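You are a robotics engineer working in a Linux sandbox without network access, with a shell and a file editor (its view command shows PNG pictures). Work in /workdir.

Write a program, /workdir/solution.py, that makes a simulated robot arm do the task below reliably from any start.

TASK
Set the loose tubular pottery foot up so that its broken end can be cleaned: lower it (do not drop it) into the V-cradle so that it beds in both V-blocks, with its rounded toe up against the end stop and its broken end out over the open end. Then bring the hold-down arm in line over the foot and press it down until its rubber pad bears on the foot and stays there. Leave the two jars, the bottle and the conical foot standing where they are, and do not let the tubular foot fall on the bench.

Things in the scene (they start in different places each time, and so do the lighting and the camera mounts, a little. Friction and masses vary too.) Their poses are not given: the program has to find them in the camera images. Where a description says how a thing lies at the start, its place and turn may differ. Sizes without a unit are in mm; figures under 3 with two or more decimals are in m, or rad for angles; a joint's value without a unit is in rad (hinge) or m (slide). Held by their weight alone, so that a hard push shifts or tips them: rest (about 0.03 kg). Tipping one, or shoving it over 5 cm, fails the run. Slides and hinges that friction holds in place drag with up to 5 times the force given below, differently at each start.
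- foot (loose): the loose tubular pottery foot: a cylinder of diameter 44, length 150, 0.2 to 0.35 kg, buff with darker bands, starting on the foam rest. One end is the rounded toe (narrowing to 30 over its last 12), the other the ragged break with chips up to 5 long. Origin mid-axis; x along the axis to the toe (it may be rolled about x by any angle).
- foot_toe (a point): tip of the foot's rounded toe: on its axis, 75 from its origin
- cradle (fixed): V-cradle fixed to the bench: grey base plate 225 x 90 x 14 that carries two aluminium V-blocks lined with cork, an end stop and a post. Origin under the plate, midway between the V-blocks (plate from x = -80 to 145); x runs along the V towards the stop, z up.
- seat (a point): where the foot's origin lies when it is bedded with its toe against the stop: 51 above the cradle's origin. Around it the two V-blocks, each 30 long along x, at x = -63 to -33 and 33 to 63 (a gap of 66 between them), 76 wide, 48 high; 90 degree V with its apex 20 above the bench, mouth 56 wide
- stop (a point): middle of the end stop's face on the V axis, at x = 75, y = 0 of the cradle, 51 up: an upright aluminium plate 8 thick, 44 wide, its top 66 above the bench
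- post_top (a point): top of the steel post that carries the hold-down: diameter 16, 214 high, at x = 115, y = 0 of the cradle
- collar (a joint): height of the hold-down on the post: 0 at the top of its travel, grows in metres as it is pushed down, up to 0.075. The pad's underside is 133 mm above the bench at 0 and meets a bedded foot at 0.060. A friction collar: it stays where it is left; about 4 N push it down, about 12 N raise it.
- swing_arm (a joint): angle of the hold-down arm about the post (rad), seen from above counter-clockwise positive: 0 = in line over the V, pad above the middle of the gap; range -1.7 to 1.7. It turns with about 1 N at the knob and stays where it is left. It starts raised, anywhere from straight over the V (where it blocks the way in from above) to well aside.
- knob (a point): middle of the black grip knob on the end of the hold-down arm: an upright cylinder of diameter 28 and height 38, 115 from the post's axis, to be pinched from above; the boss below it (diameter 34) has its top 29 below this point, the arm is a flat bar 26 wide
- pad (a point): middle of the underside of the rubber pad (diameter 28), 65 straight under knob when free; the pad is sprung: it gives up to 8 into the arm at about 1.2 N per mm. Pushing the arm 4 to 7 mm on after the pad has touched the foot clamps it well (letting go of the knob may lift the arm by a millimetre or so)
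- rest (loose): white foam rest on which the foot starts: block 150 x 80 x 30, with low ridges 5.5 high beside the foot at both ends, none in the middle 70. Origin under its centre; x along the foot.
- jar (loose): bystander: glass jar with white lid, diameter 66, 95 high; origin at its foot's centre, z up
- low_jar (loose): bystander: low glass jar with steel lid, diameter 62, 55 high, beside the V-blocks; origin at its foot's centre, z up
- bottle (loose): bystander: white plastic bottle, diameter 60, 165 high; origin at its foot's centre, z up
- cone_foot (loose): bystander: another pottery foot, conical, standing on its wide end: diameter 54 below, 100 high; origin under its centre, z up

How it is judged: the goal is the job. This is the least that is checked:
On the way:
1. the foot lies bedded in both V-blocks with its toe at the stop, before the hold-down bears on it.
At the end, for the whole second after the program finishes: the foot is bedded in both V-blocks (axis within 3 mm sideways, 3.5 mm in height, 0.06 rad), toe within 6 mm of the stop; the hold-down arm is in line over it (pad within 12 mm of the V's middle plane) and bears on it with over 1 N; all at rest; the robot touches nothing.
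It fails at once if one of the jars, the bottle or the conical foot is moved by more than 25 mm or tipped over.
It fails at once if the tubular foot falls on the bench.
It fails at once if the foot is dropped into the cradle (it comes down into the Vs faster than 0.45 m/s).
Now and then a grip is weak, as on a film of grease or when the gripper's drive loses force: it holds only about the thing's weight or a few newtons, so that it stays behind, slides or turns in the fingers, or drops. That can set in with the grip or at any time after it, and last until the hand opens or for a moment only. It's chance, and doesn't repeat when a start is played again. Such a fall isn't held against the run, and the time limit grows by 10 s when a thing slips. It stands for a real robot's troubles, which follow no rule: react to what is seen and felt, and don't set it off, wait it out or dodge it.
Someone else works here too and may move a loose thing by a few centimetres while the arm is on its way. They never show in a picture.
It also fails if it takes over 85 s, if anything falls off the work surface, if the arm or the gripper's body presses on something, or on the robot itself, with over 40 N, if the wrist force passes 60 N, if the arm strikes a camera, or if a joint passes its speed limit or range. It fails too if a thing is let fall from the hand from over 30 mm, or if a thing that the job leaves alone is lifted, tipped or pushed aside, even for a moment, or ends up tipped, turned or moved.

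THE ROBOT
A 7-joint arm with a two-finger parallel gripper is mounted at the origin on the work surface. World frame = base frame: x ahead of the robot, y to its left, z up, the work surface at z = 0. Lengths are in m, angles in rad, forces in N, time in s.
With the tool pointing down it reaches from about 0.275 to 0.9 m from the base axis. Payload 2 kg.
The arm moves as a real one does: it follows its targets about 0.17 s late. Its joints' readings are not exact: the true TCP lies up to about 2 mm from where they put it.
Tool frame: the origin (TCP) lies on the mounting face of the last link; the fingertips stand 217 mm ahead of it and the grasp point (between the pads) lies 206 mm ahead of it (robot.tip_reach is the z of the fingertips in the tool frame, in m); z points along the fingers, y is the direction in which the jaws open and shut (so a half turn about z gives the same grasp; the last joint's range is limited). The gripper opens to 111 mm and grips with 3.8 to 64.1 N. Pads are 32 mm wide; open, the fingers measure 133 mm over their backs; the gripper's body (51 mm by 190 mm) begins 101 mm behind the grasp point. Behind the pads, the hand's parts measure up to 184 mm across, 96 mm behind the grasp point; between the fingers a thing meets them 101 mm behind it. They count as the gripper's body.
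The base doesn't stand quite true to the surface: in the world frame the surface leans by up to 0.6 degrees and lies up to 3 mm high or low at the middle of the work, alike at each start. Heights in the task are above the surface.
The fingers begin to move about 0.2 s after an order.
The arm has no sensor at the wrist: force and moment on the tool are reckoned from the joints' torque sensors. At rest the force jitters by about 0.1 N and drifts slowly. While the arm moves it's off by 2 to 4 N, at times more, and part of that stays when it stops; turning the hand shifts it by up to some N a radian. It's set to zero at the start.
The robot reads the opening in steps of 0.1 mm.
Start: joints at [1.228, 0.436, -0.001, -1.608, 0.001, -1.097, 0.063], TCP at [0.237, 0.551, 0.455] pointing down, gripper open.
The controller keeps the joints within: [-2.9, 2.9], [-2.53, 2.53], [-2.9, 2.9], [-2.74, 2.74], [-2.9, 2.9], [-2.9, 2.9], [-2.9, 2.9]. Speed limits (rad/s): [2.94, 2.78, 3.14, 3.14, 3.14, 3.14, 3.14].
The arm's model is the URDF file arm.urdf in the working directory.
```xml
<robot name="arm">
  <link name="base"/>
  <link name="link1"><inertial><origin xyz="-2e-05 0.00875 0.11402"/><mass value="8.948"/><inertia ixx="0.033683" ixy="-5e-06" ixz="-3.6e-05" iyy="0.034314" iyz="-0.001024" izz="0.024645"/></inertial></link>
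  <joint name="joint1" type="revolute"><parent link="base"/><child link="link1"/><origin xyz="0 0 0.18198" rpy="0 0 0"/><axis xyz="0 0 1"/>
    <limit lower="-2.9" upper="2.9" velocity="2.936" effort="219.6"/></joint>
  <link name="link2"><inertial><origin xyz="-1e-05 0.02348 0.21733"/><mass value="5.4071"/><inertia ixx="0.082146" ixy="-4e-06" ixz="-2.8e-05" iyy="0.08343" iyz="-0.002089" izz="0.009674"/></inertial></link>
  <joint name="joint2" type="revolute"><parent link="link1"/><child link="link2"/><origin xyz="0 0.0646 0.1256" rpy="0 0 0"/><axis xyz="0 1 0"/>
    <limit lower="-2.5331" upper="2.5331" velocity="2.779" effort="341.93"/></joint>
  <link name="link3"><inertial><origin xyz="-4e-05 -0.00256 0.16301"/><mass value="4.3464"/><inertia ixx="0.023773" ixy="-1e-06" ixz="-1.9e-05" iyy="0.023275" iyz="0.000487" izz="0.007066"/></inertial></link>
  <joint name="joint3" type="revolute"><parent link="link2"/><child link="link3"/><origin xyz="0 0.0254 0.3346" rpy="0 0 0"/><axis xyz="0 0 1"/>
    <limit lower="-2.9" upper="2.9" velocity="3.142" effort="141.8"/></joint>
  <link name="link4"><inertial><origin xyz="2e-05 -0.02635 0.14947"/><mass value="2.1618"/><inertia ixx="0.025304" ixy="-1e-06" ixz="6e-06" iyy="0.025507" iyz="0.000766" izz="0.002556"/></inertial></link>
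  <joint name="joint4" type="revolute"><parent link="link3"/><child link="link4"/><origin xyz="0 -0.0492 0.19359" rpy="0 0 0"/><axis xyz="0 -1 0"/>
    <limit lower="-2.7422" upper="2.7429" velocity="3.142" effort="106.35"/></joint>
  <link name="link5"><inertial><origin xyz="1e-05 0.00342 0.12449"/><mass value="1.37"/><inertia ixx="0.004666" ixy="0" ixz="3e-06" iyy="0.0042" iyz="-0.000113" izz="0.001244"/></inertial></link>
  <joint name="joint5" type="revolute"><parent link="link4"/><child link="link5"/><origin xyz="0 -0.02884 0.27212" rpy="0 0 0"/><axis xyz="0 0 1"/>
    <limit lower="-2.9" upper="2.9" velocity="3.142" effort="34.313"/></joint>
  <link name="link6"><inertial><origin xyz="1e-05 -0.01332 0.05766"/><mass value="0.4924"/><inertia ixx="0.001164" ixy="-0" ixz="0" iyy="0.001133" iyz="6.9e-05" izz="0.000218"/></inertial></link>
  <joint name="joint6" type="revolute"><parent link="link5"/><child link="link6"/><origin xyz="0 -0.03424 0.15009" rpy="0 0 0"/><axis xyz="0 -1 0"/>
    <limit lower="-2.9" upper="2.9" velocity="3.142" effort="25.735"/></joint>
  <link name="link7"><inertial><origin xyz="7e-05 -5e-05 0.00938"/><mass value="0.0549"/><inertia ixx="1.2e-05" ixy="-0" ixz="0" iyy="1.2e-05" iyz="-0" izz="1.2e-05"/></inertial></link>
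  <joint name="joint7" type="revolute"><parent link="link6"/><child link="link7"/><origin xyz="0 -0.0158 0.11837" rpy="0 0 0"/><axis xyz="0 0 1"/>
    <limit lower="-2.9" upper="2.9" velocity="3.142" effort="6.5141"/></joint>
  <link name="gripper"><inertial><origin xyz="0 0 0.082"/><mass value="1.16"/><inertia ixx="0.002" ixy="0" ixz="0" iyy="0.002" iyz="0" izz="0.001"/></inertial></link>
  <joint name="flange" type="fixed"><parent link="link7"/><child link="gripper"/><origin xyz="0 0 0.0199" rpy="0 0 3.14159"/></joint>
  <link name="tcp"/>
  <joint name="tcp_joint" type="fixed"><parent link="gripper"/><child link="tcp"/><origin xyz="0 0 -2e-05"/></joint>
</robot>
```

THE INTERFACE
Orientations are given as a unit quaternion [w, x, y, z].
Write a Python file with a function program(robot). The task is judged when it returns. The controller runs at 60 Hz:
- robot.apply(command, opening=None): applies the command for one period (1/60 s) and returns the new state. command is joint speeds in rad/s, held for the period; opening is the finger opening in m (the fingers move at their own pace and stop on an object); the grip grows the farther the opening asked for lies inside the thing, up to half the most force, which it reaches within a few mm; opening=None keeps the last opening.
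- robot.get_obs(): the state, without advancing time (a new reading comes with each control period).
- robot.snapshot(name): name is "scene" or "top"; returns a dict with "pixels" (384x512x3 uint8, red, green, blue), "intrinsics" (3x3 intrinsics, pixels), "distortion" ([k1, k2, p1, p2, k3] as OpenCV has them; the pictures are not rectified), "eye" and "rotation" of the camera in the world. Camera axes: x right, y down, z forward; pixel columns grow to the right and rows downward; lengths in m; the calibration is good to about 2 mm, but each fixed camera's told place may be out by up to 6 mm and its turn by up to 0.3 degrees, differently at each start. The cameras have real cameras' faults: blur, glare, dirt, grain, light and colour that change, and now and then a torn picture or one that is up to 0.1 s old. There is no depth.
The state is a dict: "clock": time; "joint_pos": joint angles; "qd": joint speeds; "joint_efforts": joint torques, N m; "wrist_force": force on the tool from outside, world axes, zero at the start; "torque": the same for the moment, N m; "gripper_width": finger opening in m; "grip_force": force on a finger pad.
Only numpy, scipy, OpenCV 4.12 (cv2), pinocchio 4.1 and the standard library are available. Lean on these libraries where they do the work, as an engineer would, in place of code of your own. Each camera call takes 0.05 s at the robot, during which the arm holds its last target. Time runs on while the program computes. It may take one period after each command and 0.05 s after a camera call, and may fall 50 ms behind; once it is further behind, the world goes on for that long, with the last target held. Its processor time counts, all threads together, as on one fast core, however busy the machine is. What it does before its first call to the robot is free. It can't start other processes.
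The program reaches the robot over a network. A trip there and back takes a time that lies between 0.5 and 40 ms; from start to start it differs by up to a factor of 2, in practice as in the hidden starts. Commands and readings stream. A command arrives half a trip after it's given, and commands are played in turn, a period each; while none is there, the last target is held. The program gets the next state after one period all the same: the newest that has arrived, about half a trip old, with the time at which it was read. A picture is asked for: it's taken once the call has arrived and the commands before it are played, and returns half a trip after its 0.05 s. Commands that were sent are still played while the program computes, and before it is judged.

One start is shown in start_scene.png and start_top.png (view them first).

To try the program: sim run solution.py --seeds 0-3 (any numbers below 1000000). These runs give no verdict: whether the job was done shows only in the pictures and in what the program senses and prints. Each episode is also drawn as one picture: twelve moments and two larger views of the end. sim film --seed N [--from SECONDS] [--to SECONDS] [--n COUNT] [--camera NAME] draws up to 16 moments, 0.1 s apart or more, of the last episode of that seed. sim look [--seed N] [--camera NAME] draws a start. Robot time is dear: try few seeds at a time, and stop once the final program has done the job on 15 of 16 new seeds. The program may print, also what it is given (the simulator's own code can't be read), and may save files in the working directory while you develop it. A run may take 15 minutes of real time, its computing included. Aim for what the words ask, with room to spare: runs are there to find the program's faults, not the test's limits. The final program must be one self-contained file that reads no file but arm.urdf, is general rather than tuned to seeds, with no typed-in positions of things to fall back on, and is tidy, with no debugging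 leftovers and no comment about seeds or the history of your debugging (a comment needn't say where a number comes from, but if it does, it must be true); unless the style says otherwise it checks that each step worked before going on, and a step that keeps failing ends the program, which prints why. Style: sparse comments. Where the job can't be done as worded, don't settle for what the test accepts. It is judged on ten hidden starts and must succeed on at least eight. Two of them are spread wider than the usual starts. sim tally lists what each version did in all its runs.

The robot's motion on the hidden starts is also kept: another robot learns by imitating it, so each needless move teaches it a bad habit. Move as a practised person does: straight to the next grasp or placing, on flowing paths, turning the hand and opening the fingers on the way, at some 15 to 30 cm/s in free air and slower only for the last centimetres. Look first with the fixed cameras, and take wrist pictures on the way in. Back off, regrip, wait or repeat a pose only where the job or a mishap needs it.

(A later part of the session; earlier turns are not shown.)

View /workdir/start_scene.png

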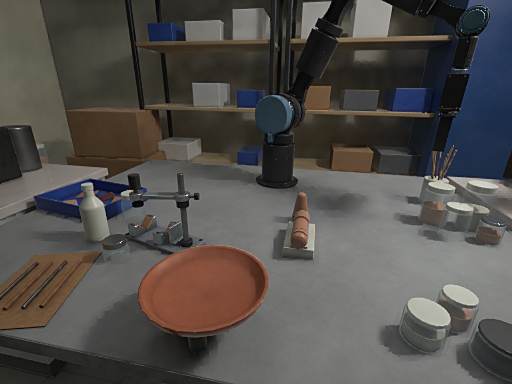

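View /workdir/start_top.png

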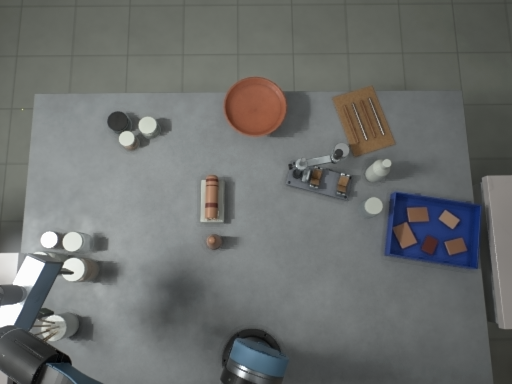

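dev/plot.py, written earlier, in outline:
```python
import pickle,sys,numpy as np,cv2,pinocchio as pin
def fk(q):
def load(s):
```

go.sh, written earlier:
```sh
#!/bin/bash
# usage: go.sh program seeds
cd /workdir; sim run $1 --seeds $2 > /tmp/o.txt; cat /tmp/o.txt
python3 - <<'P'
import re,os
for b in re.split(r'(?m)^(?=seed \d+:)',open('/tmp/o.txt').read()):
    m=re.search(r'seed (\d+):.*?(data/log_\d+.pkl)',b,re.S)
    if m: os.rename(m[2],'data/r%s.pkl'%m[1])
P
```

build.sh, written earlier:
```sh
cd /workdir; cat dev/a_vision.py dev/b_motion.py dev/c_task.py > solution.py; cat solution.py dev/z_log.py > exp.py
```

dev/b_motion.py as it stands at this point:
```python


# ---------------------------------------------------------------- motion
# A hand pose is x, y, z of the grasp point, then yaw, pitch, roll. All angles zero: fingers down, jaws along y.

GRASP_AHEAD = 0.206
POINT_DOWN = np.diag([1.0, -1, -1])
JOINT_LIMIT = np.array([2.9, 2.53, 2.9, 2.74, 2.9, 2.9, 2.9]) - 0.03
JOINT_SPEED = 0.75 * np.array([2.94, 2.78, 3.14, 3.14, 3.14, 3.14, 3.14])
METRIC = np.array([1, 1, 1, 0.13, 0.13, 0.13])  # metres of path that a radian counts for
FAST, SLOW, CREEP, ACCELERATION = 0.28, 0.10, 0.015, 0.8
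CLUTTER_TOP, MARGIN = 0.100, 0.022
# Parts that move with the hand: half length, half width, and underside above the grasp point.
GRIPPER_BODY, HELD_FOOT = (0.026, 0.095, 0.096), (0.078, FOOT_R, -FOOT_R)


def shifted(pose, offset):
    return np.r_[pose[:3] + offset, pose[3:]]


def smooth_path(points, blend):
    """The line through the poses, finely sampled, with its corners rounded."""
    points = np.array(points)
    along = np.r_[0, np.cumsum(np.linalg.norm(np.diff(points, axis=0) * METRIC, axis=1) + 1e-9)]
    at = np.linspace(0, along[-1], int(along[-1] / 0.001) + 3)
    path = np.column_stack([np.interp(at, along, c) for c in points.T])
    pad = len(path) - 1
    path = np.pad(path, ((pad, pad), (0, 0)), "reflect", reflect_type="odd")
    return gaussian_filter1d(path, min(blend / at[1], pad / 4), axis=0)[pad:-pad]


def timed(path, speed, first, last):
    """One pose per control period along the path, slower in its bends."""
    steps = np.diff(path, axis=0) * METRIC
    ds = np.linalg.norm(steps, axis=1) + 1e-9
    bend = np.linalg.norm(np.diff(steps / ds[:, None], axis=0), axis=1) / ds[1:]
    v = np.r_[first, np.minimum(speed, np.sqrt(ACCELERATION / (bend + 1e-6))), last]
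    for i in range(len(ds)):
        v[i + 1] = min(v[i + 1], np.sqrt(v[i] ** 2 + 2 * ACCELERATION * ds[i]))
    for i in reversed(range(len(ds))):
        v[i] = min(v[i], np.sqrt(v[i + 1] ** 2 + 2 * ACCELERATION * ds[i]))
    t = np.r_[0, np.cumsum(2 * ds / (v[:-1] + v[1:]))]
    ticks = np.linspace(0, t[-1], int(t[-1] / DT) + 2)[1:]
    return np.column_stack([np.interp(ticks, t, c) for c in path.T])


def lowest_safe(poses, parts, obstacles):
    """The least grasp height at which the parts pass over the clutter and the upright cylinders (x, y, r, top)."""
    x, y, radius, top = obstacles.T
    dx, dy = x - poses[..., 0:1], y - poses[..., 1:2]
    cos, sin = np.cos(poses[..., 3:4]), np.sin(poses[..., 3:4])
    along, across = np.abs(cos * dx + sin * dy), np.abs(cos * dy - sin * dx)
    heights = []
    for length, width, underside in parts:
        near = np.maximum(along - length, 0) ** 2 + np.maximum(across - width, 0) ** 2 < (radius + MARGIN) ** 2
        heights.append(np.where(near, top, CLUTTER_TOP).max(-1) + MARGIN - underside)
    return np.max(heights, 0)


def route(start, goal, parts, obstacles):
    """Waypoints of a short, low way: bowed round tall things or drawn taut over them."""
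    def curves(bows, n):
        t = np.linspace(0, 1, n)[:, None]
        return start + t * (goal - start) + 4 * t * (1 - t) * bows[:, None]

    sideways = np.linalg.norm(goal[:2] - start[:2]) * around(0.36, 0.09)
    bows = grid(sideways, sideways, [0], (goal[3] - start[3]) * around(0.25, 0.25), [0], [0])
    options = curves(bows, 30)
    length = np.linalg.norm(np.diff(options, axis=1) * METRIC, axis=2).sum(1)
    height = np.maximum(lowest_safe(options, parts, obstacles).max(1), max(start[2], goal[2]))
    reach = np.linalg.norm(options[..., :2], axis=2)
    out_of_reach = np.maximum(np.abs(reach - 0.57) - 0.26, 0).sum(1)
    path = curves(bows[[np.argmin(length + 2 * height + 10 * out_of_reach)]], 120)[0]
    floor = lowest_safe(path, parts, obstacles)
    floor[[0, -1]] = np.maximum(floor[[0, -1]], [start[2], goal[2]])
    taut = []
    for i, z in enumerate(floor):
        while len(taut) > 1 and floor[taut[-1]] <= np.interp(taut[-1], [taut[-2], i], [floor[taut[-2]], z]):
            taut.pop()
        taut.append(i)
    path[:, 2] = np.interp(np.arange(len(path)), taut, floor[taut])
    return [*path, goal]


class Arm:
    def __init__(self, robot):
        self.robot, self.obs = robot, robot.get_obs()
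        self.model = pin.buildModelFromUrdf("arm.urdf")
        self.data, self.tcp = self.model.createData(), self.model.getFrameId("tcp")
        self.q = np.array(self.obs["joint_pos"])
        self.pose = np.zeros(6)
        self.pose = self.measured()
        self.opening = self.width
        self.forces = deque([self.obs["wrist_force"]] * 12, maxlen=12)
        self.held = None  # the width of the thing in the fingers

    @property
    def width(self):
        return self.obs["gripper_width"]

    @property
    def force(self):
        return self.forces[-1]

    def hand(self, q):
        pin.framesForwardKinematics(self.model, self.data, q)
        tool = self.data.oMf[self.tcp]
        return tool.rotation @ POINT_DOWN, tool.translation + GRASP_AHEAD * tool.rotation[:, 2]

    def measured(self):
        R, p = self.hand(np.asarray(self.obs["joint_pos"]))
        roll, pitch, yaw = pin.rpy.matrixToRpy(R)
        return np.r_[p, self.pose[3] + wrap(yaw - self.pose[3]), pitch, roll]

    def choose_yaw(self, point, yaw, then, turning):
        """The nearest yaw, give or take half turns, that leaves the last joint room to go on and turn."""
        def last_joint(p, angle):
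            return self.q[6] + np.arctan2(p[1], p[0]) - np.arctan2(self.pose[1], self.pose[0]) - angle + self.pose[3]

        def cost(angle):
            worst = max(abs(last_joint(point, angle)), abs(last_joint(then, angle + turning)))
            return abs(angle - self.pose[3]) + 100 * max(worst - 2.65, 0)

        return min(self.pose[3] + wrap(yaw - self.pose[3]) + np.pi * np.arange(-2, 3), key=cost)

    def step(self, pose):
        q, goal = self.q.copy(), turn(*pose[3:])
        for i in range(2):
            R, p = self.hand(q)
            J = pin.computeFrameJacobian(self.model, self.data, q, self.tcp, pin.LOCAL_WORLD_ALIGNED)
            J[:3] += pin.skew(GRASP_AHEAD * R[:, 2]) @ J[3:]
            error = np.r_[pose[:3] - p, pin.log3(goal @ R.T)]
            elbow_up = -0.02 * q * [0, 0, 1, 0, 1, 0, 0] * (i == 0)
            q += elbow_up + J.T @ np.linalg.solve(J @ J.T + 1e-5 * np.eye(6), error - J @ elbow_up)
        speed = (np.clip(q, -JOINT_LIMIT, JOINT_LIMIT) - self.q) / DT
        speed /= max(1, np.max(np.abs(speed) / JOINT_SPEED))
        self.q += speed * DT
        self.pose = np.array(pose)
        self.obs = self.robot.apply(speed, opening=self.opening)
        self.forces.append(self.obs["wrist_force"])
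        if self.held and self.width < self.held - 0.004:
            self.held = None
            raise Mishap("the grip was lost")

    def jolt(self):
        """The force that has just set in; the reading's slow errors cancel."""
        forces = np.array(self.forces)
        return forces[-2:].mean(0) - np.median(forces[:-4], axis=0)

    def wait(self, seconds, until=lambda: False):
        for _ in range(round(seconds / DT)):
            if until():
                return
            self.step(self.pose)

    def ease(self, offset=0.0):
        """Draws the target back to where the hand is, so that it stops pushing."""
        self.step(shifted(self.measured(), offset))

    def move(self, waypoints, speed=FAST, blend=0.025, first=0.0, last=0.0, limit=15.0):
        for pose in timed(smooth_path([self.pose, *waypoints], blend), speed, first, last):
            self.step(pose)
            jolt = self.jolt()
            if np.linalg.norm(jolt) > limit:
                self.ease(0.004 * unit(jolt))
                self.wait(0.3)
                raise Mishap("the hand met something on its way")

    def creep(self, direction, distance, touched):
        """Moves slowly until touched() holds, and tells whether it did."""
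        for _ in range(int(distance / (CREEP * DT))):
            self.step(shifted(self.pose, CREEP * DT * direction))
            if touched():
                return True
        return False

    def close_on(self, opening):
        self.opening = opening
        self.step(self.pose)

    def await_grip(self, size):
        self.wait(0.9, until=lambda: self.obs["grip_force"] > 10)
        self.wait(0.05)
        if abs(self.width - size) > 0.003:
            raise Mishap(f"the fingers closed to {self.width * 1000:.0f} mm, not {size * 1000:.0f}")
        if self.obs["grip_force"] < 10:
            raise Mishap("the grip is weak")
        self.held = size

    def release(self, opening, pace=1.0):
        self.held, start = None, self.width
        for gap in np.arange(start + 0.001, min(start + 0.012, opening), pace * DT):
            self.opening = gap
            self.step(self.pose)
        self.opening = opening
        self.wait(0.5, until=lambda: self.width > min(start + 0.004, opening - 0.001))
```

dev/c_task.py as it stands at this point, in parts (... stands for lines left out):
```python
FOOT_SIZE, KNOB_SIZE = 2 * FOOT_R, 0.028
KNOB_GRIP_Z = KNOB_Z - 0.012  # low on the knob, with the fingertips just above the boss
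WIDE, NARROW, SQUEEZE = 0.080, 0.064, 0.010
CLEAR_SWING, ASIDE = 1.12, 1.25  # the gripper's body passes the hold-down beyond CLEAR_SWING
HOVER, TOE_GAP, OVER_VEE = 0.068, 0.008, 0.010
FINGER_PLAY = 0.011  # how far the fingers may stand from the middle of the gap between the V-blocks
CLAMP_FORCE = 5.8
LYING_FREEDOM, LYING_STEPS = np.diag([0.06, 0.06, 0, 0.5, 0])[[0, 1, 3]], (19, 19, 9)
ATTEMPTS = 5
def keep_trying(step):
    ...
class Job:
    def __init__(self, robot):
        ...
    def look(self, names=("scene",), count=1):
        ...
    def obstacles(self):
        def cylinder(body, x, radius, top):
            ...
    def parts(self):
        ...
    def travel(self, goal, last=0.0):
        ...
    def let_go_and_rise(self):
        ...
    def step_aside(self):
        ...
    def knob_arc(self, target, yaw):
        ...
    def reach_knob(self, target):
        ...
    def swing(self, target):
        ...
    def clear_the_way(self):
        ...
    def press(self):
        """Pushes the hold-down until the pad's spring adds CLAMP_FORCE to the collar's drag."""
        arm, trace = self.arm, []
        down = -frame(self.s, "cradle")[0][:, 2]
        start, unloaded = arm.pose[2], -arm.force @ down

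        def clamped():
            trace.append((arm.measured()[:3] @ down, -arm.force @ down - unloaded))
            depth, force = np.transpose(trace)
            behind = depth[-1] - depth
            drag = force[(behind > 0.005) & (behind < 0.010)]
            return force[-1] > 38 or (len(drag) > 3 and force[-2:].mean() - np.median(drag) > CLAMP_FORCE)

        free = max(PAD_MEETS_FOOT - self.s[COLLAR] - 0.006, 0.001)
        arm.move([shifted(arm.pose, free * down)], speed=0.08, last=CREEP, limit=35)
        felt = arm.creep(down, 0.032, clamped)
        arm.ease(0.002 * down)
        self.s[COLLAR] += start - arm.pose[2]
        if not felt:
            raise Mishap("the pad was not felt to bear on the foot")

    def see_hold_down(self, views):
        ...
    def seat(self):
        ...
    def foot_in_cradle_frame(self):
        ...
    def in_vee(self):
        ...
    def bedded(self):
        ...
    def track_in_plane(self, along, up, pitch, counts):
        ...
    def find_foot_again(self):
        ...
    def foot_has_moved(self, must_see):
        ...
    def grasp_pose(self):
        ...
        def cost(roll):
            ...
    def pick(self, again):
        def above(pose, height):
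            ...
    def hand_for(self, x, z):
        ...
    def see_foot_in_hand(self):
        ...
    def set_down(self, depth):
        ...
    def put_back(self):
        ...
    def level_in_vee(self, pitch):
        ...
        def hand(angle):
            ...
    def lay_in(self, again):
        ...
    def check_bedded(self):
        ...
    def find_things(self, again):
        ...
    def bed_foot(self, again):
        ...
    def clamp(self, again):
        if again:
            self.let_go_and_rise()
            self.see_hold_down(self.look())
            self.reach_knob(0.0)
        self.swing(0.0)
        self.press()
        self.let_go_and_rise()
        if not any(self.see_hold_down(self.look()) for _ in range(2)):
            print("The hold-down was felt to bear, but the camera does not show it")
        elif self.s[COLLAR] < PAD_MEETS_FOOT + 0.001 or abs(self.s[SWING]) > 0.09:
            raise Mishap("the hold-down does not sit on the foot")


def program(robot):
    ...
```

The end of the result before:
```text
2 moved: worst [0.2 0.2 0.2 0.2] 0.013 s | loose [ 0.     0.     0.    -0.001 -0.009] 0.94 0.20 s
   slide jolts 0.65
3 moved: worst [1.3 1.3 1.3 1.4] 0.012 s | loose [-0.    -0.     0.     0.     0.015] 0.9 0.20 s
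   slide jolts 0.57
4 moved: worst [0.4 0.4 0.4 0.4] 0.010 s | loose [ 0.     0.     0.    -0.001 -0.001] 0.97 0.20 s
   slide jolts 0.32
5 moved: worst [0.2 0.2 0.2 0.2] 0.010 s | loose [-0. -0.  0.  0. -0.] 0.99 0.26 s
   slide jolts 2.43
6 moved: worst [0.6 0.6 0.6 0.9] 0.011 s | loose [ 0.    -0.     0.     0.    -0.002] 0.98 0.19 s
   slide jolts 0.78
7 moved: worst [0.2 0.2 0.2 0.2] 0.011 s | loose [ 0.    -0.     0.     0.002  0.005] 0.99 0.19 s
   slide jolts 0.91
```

```bash
cd /workdir; time dev/go.sh exp.py 8-15 | grep -v -e data/log -e printed: -e drawn
```

```text
seed 8: ran (21.86 s, 0.44 s of it while the program computed)
  peaks (forces smoothed over 0.04 s; joint_speed as a share of its limit): {'wrist_N': 19.46, 'joint_speed': 0.5}
    0.0 find_things [-0.001  0.003 -0.008  0.605 -0.197  1.735 -0.004  0.01   0.547  0.078  0.053  0.841  0.001]
    7.9   track 1 views support 0.96  local mm [-0.1 -0.3  0. ]  yaw,pitch [0.002 0.   ]
    11.6   track 1 views support 0.83  local mm [ 0.5 -0.   2. ]  yaw,pitch [0.    0.001]
    13.3 creep True [ 1.263 -0.736 62.326]
    14.1 creep True [-0.112 -1.8   52.771]
    16.4   track 1 views support 0.90  local mm [-1.2 -0.   2.8]  yaw,pitch [0.    0.017]
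    19.5 creep True [  0.362  -1.126 124.865]
    20.4 see_hold_down True [-18.363  61.407]
    20.4   track 1 views support 0.78  local mm [-2.   0.   2.3]  yaw,pitch [0.    0.023]
seed 9: ran (22.66 s, 0.45 s of it while the program computed)
  peaks (forces smoothed over 0.04 s; joint_speed as a share of its limit): {'wrist_N': 23.6, 'joint_speed': 0.51}
    0.0 find_things [ 0.001  0.006 -0.005  0.481  0.316  1.731 -0.539  0.003  0.657 -0.248  0.053  2.635  0.001]
    7.2   track 1 views support 1.00  local mm [-0.1 -0.1  0. ]  yaw,pitch [-0.001  0.   ]
    11.7   track 1 views support 0.85  local mm [-3.   0.  11.9]  yaw,pitch [ 0.    -0.013]
    13.5 creep True [ 1.778 -0.667 61.987]
    14.4 creep True [ 1.775 -2.176 50.873]
    16.9   track 1 views support 0.93  local mm [ 0.1 -0.   1.5]  yaw,pitch [0.    0.008]
    20.3 creep True [ -1.518  -2.18  122.025]
    21.2 see_hold_down True [ 4.637 64.059]
    21.2   track 1 views support 0.94  local mm [-0.3 -0.   1. ]  yaw,pitch [0.   0.01]
seed 10: ran (21.68 s, 0.53 s of it while the program computed)
  peaks (forces smoothed over 0.04 s; joint_speed as a share of its limit): {'wrist_N': 21.24, 'joint_speed': 0.55}
    0.0 find_things [ 0.001 -0.001 -0.002  0.493 -0.259  1.364 -1.057  0.018  0.583  0.132  0.052  2.395  0.001]
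    7.3   track 1 views support 0.96  local mm [-0. -0.  0.]  yaw,pitch [0.001 0.   ]
    11.4   track 1 views support 0.68  local mm [ 0.9 -0.   5.5]  yaw,pitch [0.    0.006]
    13.1 creep True [ 1.241 -0.686 61.978]
    13.8 creep True [ 0.851 -2.321 54.276]
    16.3   track 1 views support 0.93  local mm [-0.4  0.   1.3]  yaw,pitch [0.    0.003]
    19.3 creep True [ -1.739  -3.463 123.979]
    20.3 see_hold_down True [ 7.473 62.726]
    20.3   track 1 views support 0.85  local mm [-0.7  0.   1.3]  yaw,pitch [0.    0.001]
seed 11: ran (21.59 s, 0.37 s of it while the program computed)
  peaks (forces smoothed over 0.04 s; joint_speed as a share of its limit): {'wrist_N': 26.42, 'joint_speed': 0.57}
    0.0 find_things [-0.     0.    -0.005  0.508 -0.187  1.286 -0.328  0.004  0.587  0.145  0.052  0.433 -0.001]
    7.5   track 1 views support 0.93  local mm [-0.1 -0.   0. ]  yaw,pitch [0.008 0.   ]
    11.3   track 1 views support 0.61  local mm [3.3 0.  0.5]  yaw,pitch [0.    0.002]
    12.8 creep True [-1.621 -0.775 62.359]
    13.7 creep True [-1.994 -1.132 52.285]
    15.9   track 1 views support 0.96  local mm [-0.1 -0.   0.9]  yaw,pitch [0.    0.003]
    19.2 creep True [ -0.184  -1.058 123.149]
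    20.2 see_hold_down True [-0.374 63.469]
    20.2   track 1 views support 0.83  local mm [-0.8 -0.   0.8]  yaw,pitch [0.   0.01]
seed 12: ran (33.95 s, 0.34 s of it while the program computed)
  peaks (forces smoothed over 0.04 s; joint_speed as a share of its limit): {'wrist_N': 45.88, 'joint_speed': 0.48}
    0.0 find_things [ 0.     0.    -0.009  0.44   0.277  1.386  0.419  0.006  0.487 -0.239  0.052  0.204  0.   ]
    7.3   track 1 views support 0.92  local mm [ 0.  -0.1  0. ]  yaw,pitch [-0.003  0.   ]
    11.6   track 1 views support 0.82  local mm [-0.1 -0.  -0.9]  yaw,pitch [ 0.    -0.001]
    13.3 creep True [ 1.378 -0.299 61.868]
    14.1 creep True [ 1.417 -0.469 52.216]
    16.4   track 1 views support 0.89  local mm [ 0.3 -0.   1.1]  yaw,pitch [0.    0.028]
    19.7 creep True [  2.166  -0.97  122.431]
    clamp: the hand met something on its way
    21.0 see_hold_down True [-17.131  64.591]
    22.8 creep True [  0.086  -1.055 117.081]
    clamp: the hand met something on its way
    24.2 see_hold_down True [-27.185  67.167]
    25.9 creep True [ -0.203  -0.817 116.438]
    clamp: the hand met something on its way
    27.2 see_hold_down True [-21.435  67.646]
    29.0 creep True [ -0.154  -0.74  116.205]
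    clamp: the hand met something on its way
    30.3 see_hold_down True [-25.056  67.68 ]
    32.0 creep True [ -0.25   -0.721 116.256]
    clamp: the hand met something on its way
    Stopped: clamp failed 5 times
seed 13: ran (20.98 s, 0.42 s of it while the program computed)
  peaks (forces smoothed over 0.04 s; joint_speed as a share of its limit): {'wrist_N': 18.66, 'joint_speed': 0.56}
    0.0 find_things [ 0.001  0.006 -0.007  0.601  0.164  1.42  -0.884  0.004  0.599 -0.166  0.053 -0.53  -0.001]
    6.6   track 1 views support 1.00  local mm [-0.2 -0.2  0. ]  yaw,pitch [0.001 0.   ]
    10.4   track 1 views support 0.92  local mm [1.2 0.  5. ]  yaw,pitch [ 0.   -0.01]
    12.0 creep True [-0.087 -0.704 62.03 ]
    12.9 creep True [-0.05  -1.317 52.061]
    15.1   track 1 views support 0.86  local mm [ 0.5 -0.   1.2]  yaw,pitch [0.    0.018]
    18.6 creep True [ -0.056  -0.995 121.866]
    19.5 see_hold_down True [-17.497  64.252]
    19.5   track 1 views support 0.82  local mm [-0.1  0.   0.2]  yaw,pitch [0.    0.023]
seed 14: ran (32.81 s, 0.33 s of it while the program computed)
  peaks (forces smoothed over 0.04 s; joint_speed as a share of its limit): {'wrist_N': 42.63, 'joint_speed': 0.44}
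    0.0 find_things [ 0.001  0.005 -0.005  0.488  0.265  1.789  0.732  0.001  0.638 -0.085  0.053  2.384  0.001]
    6.6   track 1 views support 0.81  local mm [0.3 0.1 0. ]  yaw,pitch [-0.012  0.   ]
    10.4   track 1 views support 0.85  local mm [-1.8  0.  -0. ]  yaw,pitch [ 0.    -0.005]
    12.0 creep True [ 0.724 -1.083 62.211]
    13.0 creep True [ 0.689 -1.897 51.234]
    15.2   track 1 views support 0.93  local mm [0.3 0.  1.7]  yaw,pitch [0.    0.007]
    18.6 creep True [  1.182  -2.427 123.494]
    clamp: the hand met something on its way
    19.9 see_hold_down True [ 9.995 63.124]
    21.7 creep True [ -0.287  -1.763 118.575]
    clamp: the hand met something on its way
    23.1 see_hold_down True [ 6.456 65.447]
    24.8 creep True [ -0.49   -1.723 118.178]
    clamp: the hand met something on its way
    26.1 see_hold_down True [ 5.098 66.227]
    27.8 creep True [ -0.626  -1.651 117.634]
    clamp: the hand met something on its way
    29.1 see_hold_down True [ 2.077 66.648]
    30.9 creep True [ -0.739  -1.5   117.328]
    clamp: the hand met something on its way
    Stopped: clamp failed 5 times
seed 15: ran (21.36 s, 0.41 s of it while the program computed)
  peaks (forces smoothed over 0.04 s; joint_speed as a share of its limit): {'wrist_N': 31.3, 'joint_speed': 0.56}
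    0.0 find_things [ 0.    -0.002 -0.003  0.512 -0.234  1.291 -0.807  0.021  0.522  0.135  0.052  0.721 -0.001]
    7.2   track 1 views support 0.96  local mm [ 0.  -0.2  0. ]  yaw,pitch [-0.003  0.   ]
    11.1   track 1 views support 0.75  local mm [ 2.9  0.  -0.6]  yaw,pitch [ 0.    -0.002]
    12.6 creep True [-0.379 -0.775 62.584]
    13.7 creep True [-0.993 -1.909 49.941]
    15.9   track 1 views support 0.96  local mm [-0.1  0.   1.3]  yaw,pitch [ 0.    -0.008]
    19.0 creep True [  0.972  -2.132 123.111]
    19.9 see_hold_down True [-1.367 63.868]
    19.9   track 1 views support 0.85  local mm [-0.8 -0.   0.7]  yaw,pitch [ 0.    -0.002]
8 run

real	0m53.595s
user	0m0.044s
sys	0m0.025s
```

```bash
cd /workdir; python3 - <<'E'
def rep(a,b):
    global t
    assert t.count(a)==1,(a,t.count(a)); t=t.replace(a,b)
t=open('dev/b_motion.py').read()
rep('''min(start + 0.004, opening - 0.001))
''','''min(start + 0.004, opening - 0.001))
        self.forget_forces()
''')
rep('''        self.forces = deque([self.obs["wrist_force"]] * 12, maxlen=12)
''','''        self.forces = deque(maxlen=12)
        self.forget_forces()
''')
rep('''    def jolt(self):''','''    def forget_forces(self):
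        self.forces.extend([self.obs["wrist_force"]] * self.forces.maxlen)

    def jolt(self):''')
open('dev/b_motion.py','w').write(t)
t=open('dev/c_task.py').read()
rep('''            drag = force[(behind > 0.005) & (behind < 0.010)]
            return force[-1] > 38 or (len(drag) > 3 and force[-2:].mean() - np.median(drag) > CLAMP_FORCE)
''','''            early, midway = force[(behind > 0.005) & (behind < 0.010)], force[np.abs(behind - 0.0025) < 0.001]
            if force[-1] > 30 or len(early) < 4 or len(midway) == 0:
                return force[-1] > 30
            # The spring makes a ramp; fingers that slide down onto the boss make a step.
            drag, halfway, now = np.median(early), np.median(midway), force[-2:].mean()
            return now - drag > CLAMP_FORCE and drag + 1 < halfway < now - 1
''')
rep("PAD_MEETS_FOOT + 0.001","PAD_MEETS_FOOT")
open('dev/c_task.py','w').write(t)
E
sh dev/build.sh
cat > dev/press.py <<'E'
import sys; sys.path.insert(0,'dev')
from plot import *
for sd in sys.argv[1:]:
    L=load(sd); a=[i for i,n,_ in L['notes'] if n=='press'][0]; c=[i for i,n,_ in L['notes'] if n=='creep' and i>a][0]; e=[i for i,n,_ in L['notes'] if n=='ease' and i>a][0]
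    z=L['p'][c:e+12,2]*1e3; F=L['wrist_force'][c:e+12,2]-L['wrist_force'][a-1,2]; k=np.argmax(F)+1
    m=z[:k]<z.min()+11; zz,FF=z[:k][m],F[:k][m]
    r=min((np.std(FF-1.2*np.maximum(z0-zz,0)),z0) for z0 in np.arange(z.min()-2,z.min()+10,.1))
    print(sd,'drag %.1f peak %.1f compression %.1f rms %.2f'%(np.median(F[5:20]),F.max(),r[1]-z.min(),r[0]))
E
python3 dev/press.py 8 9 10 11 12 13 14 15
cat > dev/y_fault.py <<'E'

import os as _os
_FAULT = open('dev/fault.txt').read().split()
_st = {'n': 0, 't': None}
_step = Arm.step
def _faulty(self, pose):
    keep = self.opening
    z = self.measured()[2]
    if _FAULT[0] == 'drop' and self.held == FOOT_SIZE and _st['t'] is None:
        _st['n'] += 1
        if _st['n'] > float(_FAULT[1]) * 60: _st['t'] = 0; print('%.1f FAULT drop' % _now(), self.measured())
    if _FAULT[0] == 'drop' and _st['t'] is not None and _st['t'] < 12: _st['t'] += 1; self.opening = 0.047
    if _FAULT[0] == 'turn' and self.held == FOOT_SIZE and _st['n'] < 1000:
        _st['n'] += 1
        if 20 < _st['n'] < 20 + int(_FAULT[2]): self.opening = float(_FAULT[3])
    try: _step(self, pose)
    finally: self.opening = keep
Arm.step = _faulty
_gp = Job.grasp_pose
def _off(self):
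    g = _gp(self)
    if _FAULT[0] in ('turn', 'off') and _st['n'] == 0: g[:3] += float(_FAULT[1]) * frame(self.s, 'foot')[0][:, 0]
    return g
Job.grasp_pose = _off
_pk = Job.pick
def _pick(self, again):
    _pk(self, again)
    if _FAULT[0] == 'off' and _st['n'] == 0: self.in_hand[0] = 0; _st['n'] = 1
Job.pick = _pick
E
cat > dev/fault.sh <<'E'
cd /workdir; s=$1; shift; echo "$@" > dev/fault.txt; cat exp.py dev/y_fault.py > fault.py; dev/go.sh fault.py $s | grep -v -e data/log -e printed:
E
sh dev/fault.sh 12 drop 1.6; sh dev/fault.sh 14 turn 0.009 60 0.04395
```

```text
8 drag 7.6 peak 14.5 compression 6.0 rms 0.14
9 drag 4.9 peak 12.5 compression 6.5 rms 0.18
10 drag 2.4 peak 9.4 compression 6.0 rms 0.16
11 drag 4.0 peak 11.2 compression 6.2 rms 0.21
12 drag 8.2 peak 15.9 compression 6.6 rms 0.25
13 drag 10.4 peak 18.0 compression 6.4 rms 0.20
14 drag 5.0 peak 12.7 compression 6.4 rms 0.23
15 drag 6.5 peak 13.2 compression 6.1 rms 0.12
seed 12: stopped at 15.32 s: the force at the wrist passed 60 N (15.32 s, 0.78 s of it while the program computed)
  peaks (forces smoothed over 0.04 s; joint_speed as a share of its limit): {'wrist_N': 60.47, 'joint_speed': 0.37}
    0.0 find_things [ 0.     0.    -0.009  0.44   0.277  1.386  0.419  0.006  0.487 -0.239  0.052  0.204  0.   ]
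    7.4   track 1 views support 0.92  local mm [-0.  -0.1  0. ]  yaw,pitch [-0.004  0.   ]
    10.3 FAULT drop [ 0.466 -0.01   0.202  0.734 -0.001 -0.001]
    10.7 MISHAP in travel: the grip was lost
    bed_foot: the grip was lost
    11.1   track 1 views support 0.62  local mm [-50.8  31.8   0. ]  yaw,pitch [0.27 0.  ]
    12.8   loose support 0.70 [0.388 0.157 0.025 2.202 0.003]
    12.8   loose support 0.67 [0.388 0.156 0.025 2.205 0.005]
    12.8 see_hold_down True [1233.574    6.233]
    15.2   track 1 views support 0.51  local mm [-3.2 -1.3  0. ]  yaw,pitch [0.037 0.   ]
seed 12 drawn, picture: /workdir/pics/film_41_12.png
1 run
seed 14: ran (25.16 s, 0.42 s of it while the program computed)
  peaks (forces smoothed over 0.04 s; joint_speed as a share of its limit): {'wrist_N': 28.81, 'joint_speed': 0.44}
    0.0 find_things [ 0.001  0.005 -0.005  0.488  0.265  1.789  0.732  0.001  0.638 -0.085  0.053  2.384  0.001]
    6.7   track 1 views support 0.82  local mm [0.2 0.6 0. ]  yaw,pitch [-0.023  0.   ]
    9.5 MISHAP in travel: the grip was lost
    bed_foot: the grip was lost
    9.9   track 1 views support 0.96  local mm [68.2 -1.   0. ]  yaw,pitch [0.001 0.   ]
    9.9 see_hold_down True [1236.209    1.362]
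    11.2   track 1 views support 0.96  local mm [-0.3 -1.2  0. ]  yaw,pitch [-0.014  0.   ]
    14.6   track 1 views support 0.79  local mm [-2.1 -0.   0.2]  yaw,pitch [ 0.    -0.012]
    16.3 creep True [ 0.866 -1.15  62.76 ]
    17.2 creep True [ 0.815 -1.888 51.671]
    19.5   track 1 views support 0.90  local mm [-0.   0.   1.5]  yaw,pitch [0.   0.01]
    22.8 creep True [  1.173  -2.565 124.003]
    23.7 see_hold_down True [11.459 62.869]
    23.7   track 1 views support 0.89  local mm [-0.4  0.   1.5]  yaw,pitch [0.    0.011]
seed 14 drawn, picture: /workdir/pics/film_42_14.png
1 run
```

```bash
cd /workdir; sim film --seed 12 --from 10.2 --to 15.4 --n 12; sim film --seed 14 --from 7.6 --to 10.4 --n 12; python3 dev/plot.py 14 6.5 13; python3 - <<'E'
import sys; sys.path.insert(0,'dev')
from plot import *
L=load(12); o=[]
for i,n,k in L['shots'][7:]:
    a=k['pixels'][...,::-1]; a=a[150:300,110:310] if n=='top' else a[140:290,250:450]
    o.append(cv2.resize(a,None,fx=3,fy=3,interpolation=cv2.INTER_CUBIC))
cv2.imwrite('pics/z.png',np.vstack([np.hstack(o[:3]),np.hstack(o[3:6])]))
print(np.c_[L['clock'],L['wrist_force'],L['p']*1e3,L['pc']*1e3][-14:].round(2))
E
```

View /workdir/pics/z.png

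View /workdir/pics/p.png

```text
picture: /workdir/pics/part_0_12.png
picture: /workdir/pics/part_1_14.png
[[ 1.5020e+01 -3.1000e-01 -1.6700e+00  2.2800e+00  3.8948e+02  1.5975e+02
   1.6791e+02  3.8797e+02  1.5657e+02  1.2206e+02]
 [ 1.5030e+01  1.0000e-01 -1.6200e+00  1.9300e+00  3.8978e+02  1.5926e+02
   1.6411e+02  3.8797e+02  1.5657e+02  1.1840e+02]
 [ 1.5050e+01 -2.4000e-01 -1.6300e+00  2.2300e+00  3.9000e+02  1.5881e+02
   1.6014e+02  3.8797e+02  1.5656e+02  1.1496e+02]
 [ 1.5070e+01  1.5000e-01 -1.8500e+00  1.4700e+00  3.9016e+02  1.5841e+02
   1.5603e+02  3.8797e+02  1.5656e+02  1.1174e+02]
 [ 1.5080e+01  5.0000e-02 -2.6500e+00  9.6000e-01  3.9026e+02  1.5802e+02
   1.5184e+02  3.8797e+02  1.5656e+02  1.0874e+02]
 [ 1.5100e+01  1.0000e-01 -2.1600e+00  2.7000e-01  3.9027e+02  1.5766e+02
   1.4758e+02  3.8797e+02  1.5656e+02  1.0597e+02]
 [ 1.5120e+01 -2.3000e-01 -1.5600e+00  3.9000e-01  3.9021e+02  1.5733e+02
   1.4330e+02  3.8797e+02  1.5656e+02  1.0342e+02]
 [ 1.5130e+01 -1.1000e-01 -1.1300e+00 -4.0000e-01  3.9010e+02  1.5704e+02
   1.3904e+02  3.8797e+02  1.5656e+02  1.0108e+02]
 [ 1.5150e+01 -5.5000e-01 -9.5000e-01 -5.3000e-01  3.8994e+02  1.5679e+02
   1.3485e+02  3.8797e+02  1.5656e+02  9.8970e+01]
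 [ 1.5170e+01 -7.6000e-01 -6.9000e-01 -5.5000e-01  3.8975e+02  1.5659e+02
   1.3075e+02  3.8797e+02  1.5656e+02  9.7090e+01]
 [ 1.5180e+01 -1.4200e+00 -1.1600e+00 -5.5000e-01  3.8955e+02  1.5642e+02
   1.2679e+02  3.8797e+02  1.5656e+02  9.5430e+01]
 [ 1.5200e+01 -9.2000e-01 -1.5100e+00 -3.4000e-01  3.8933e+02  1.5628e+02
   1.2298e+02  3.8797e+02  1.5656e+02  9.3980e+01]
 [ 1.5280e+01 -9.1000e-01 -1.8600e+00 -3.9000e-01  3.8836e+02  1.5587e+02
   1.0689e+02  3.8798e+02  1.5656e+02  9.2530e+01]
 [ 1.5300e+01 -1.0400e+00 -2.2800e+00  8.6670e+01  3.8832e+02  1.5574e+02
   1.0465e+02  3.8798e+02  1.5655e+02  9.0920e+01]]
```

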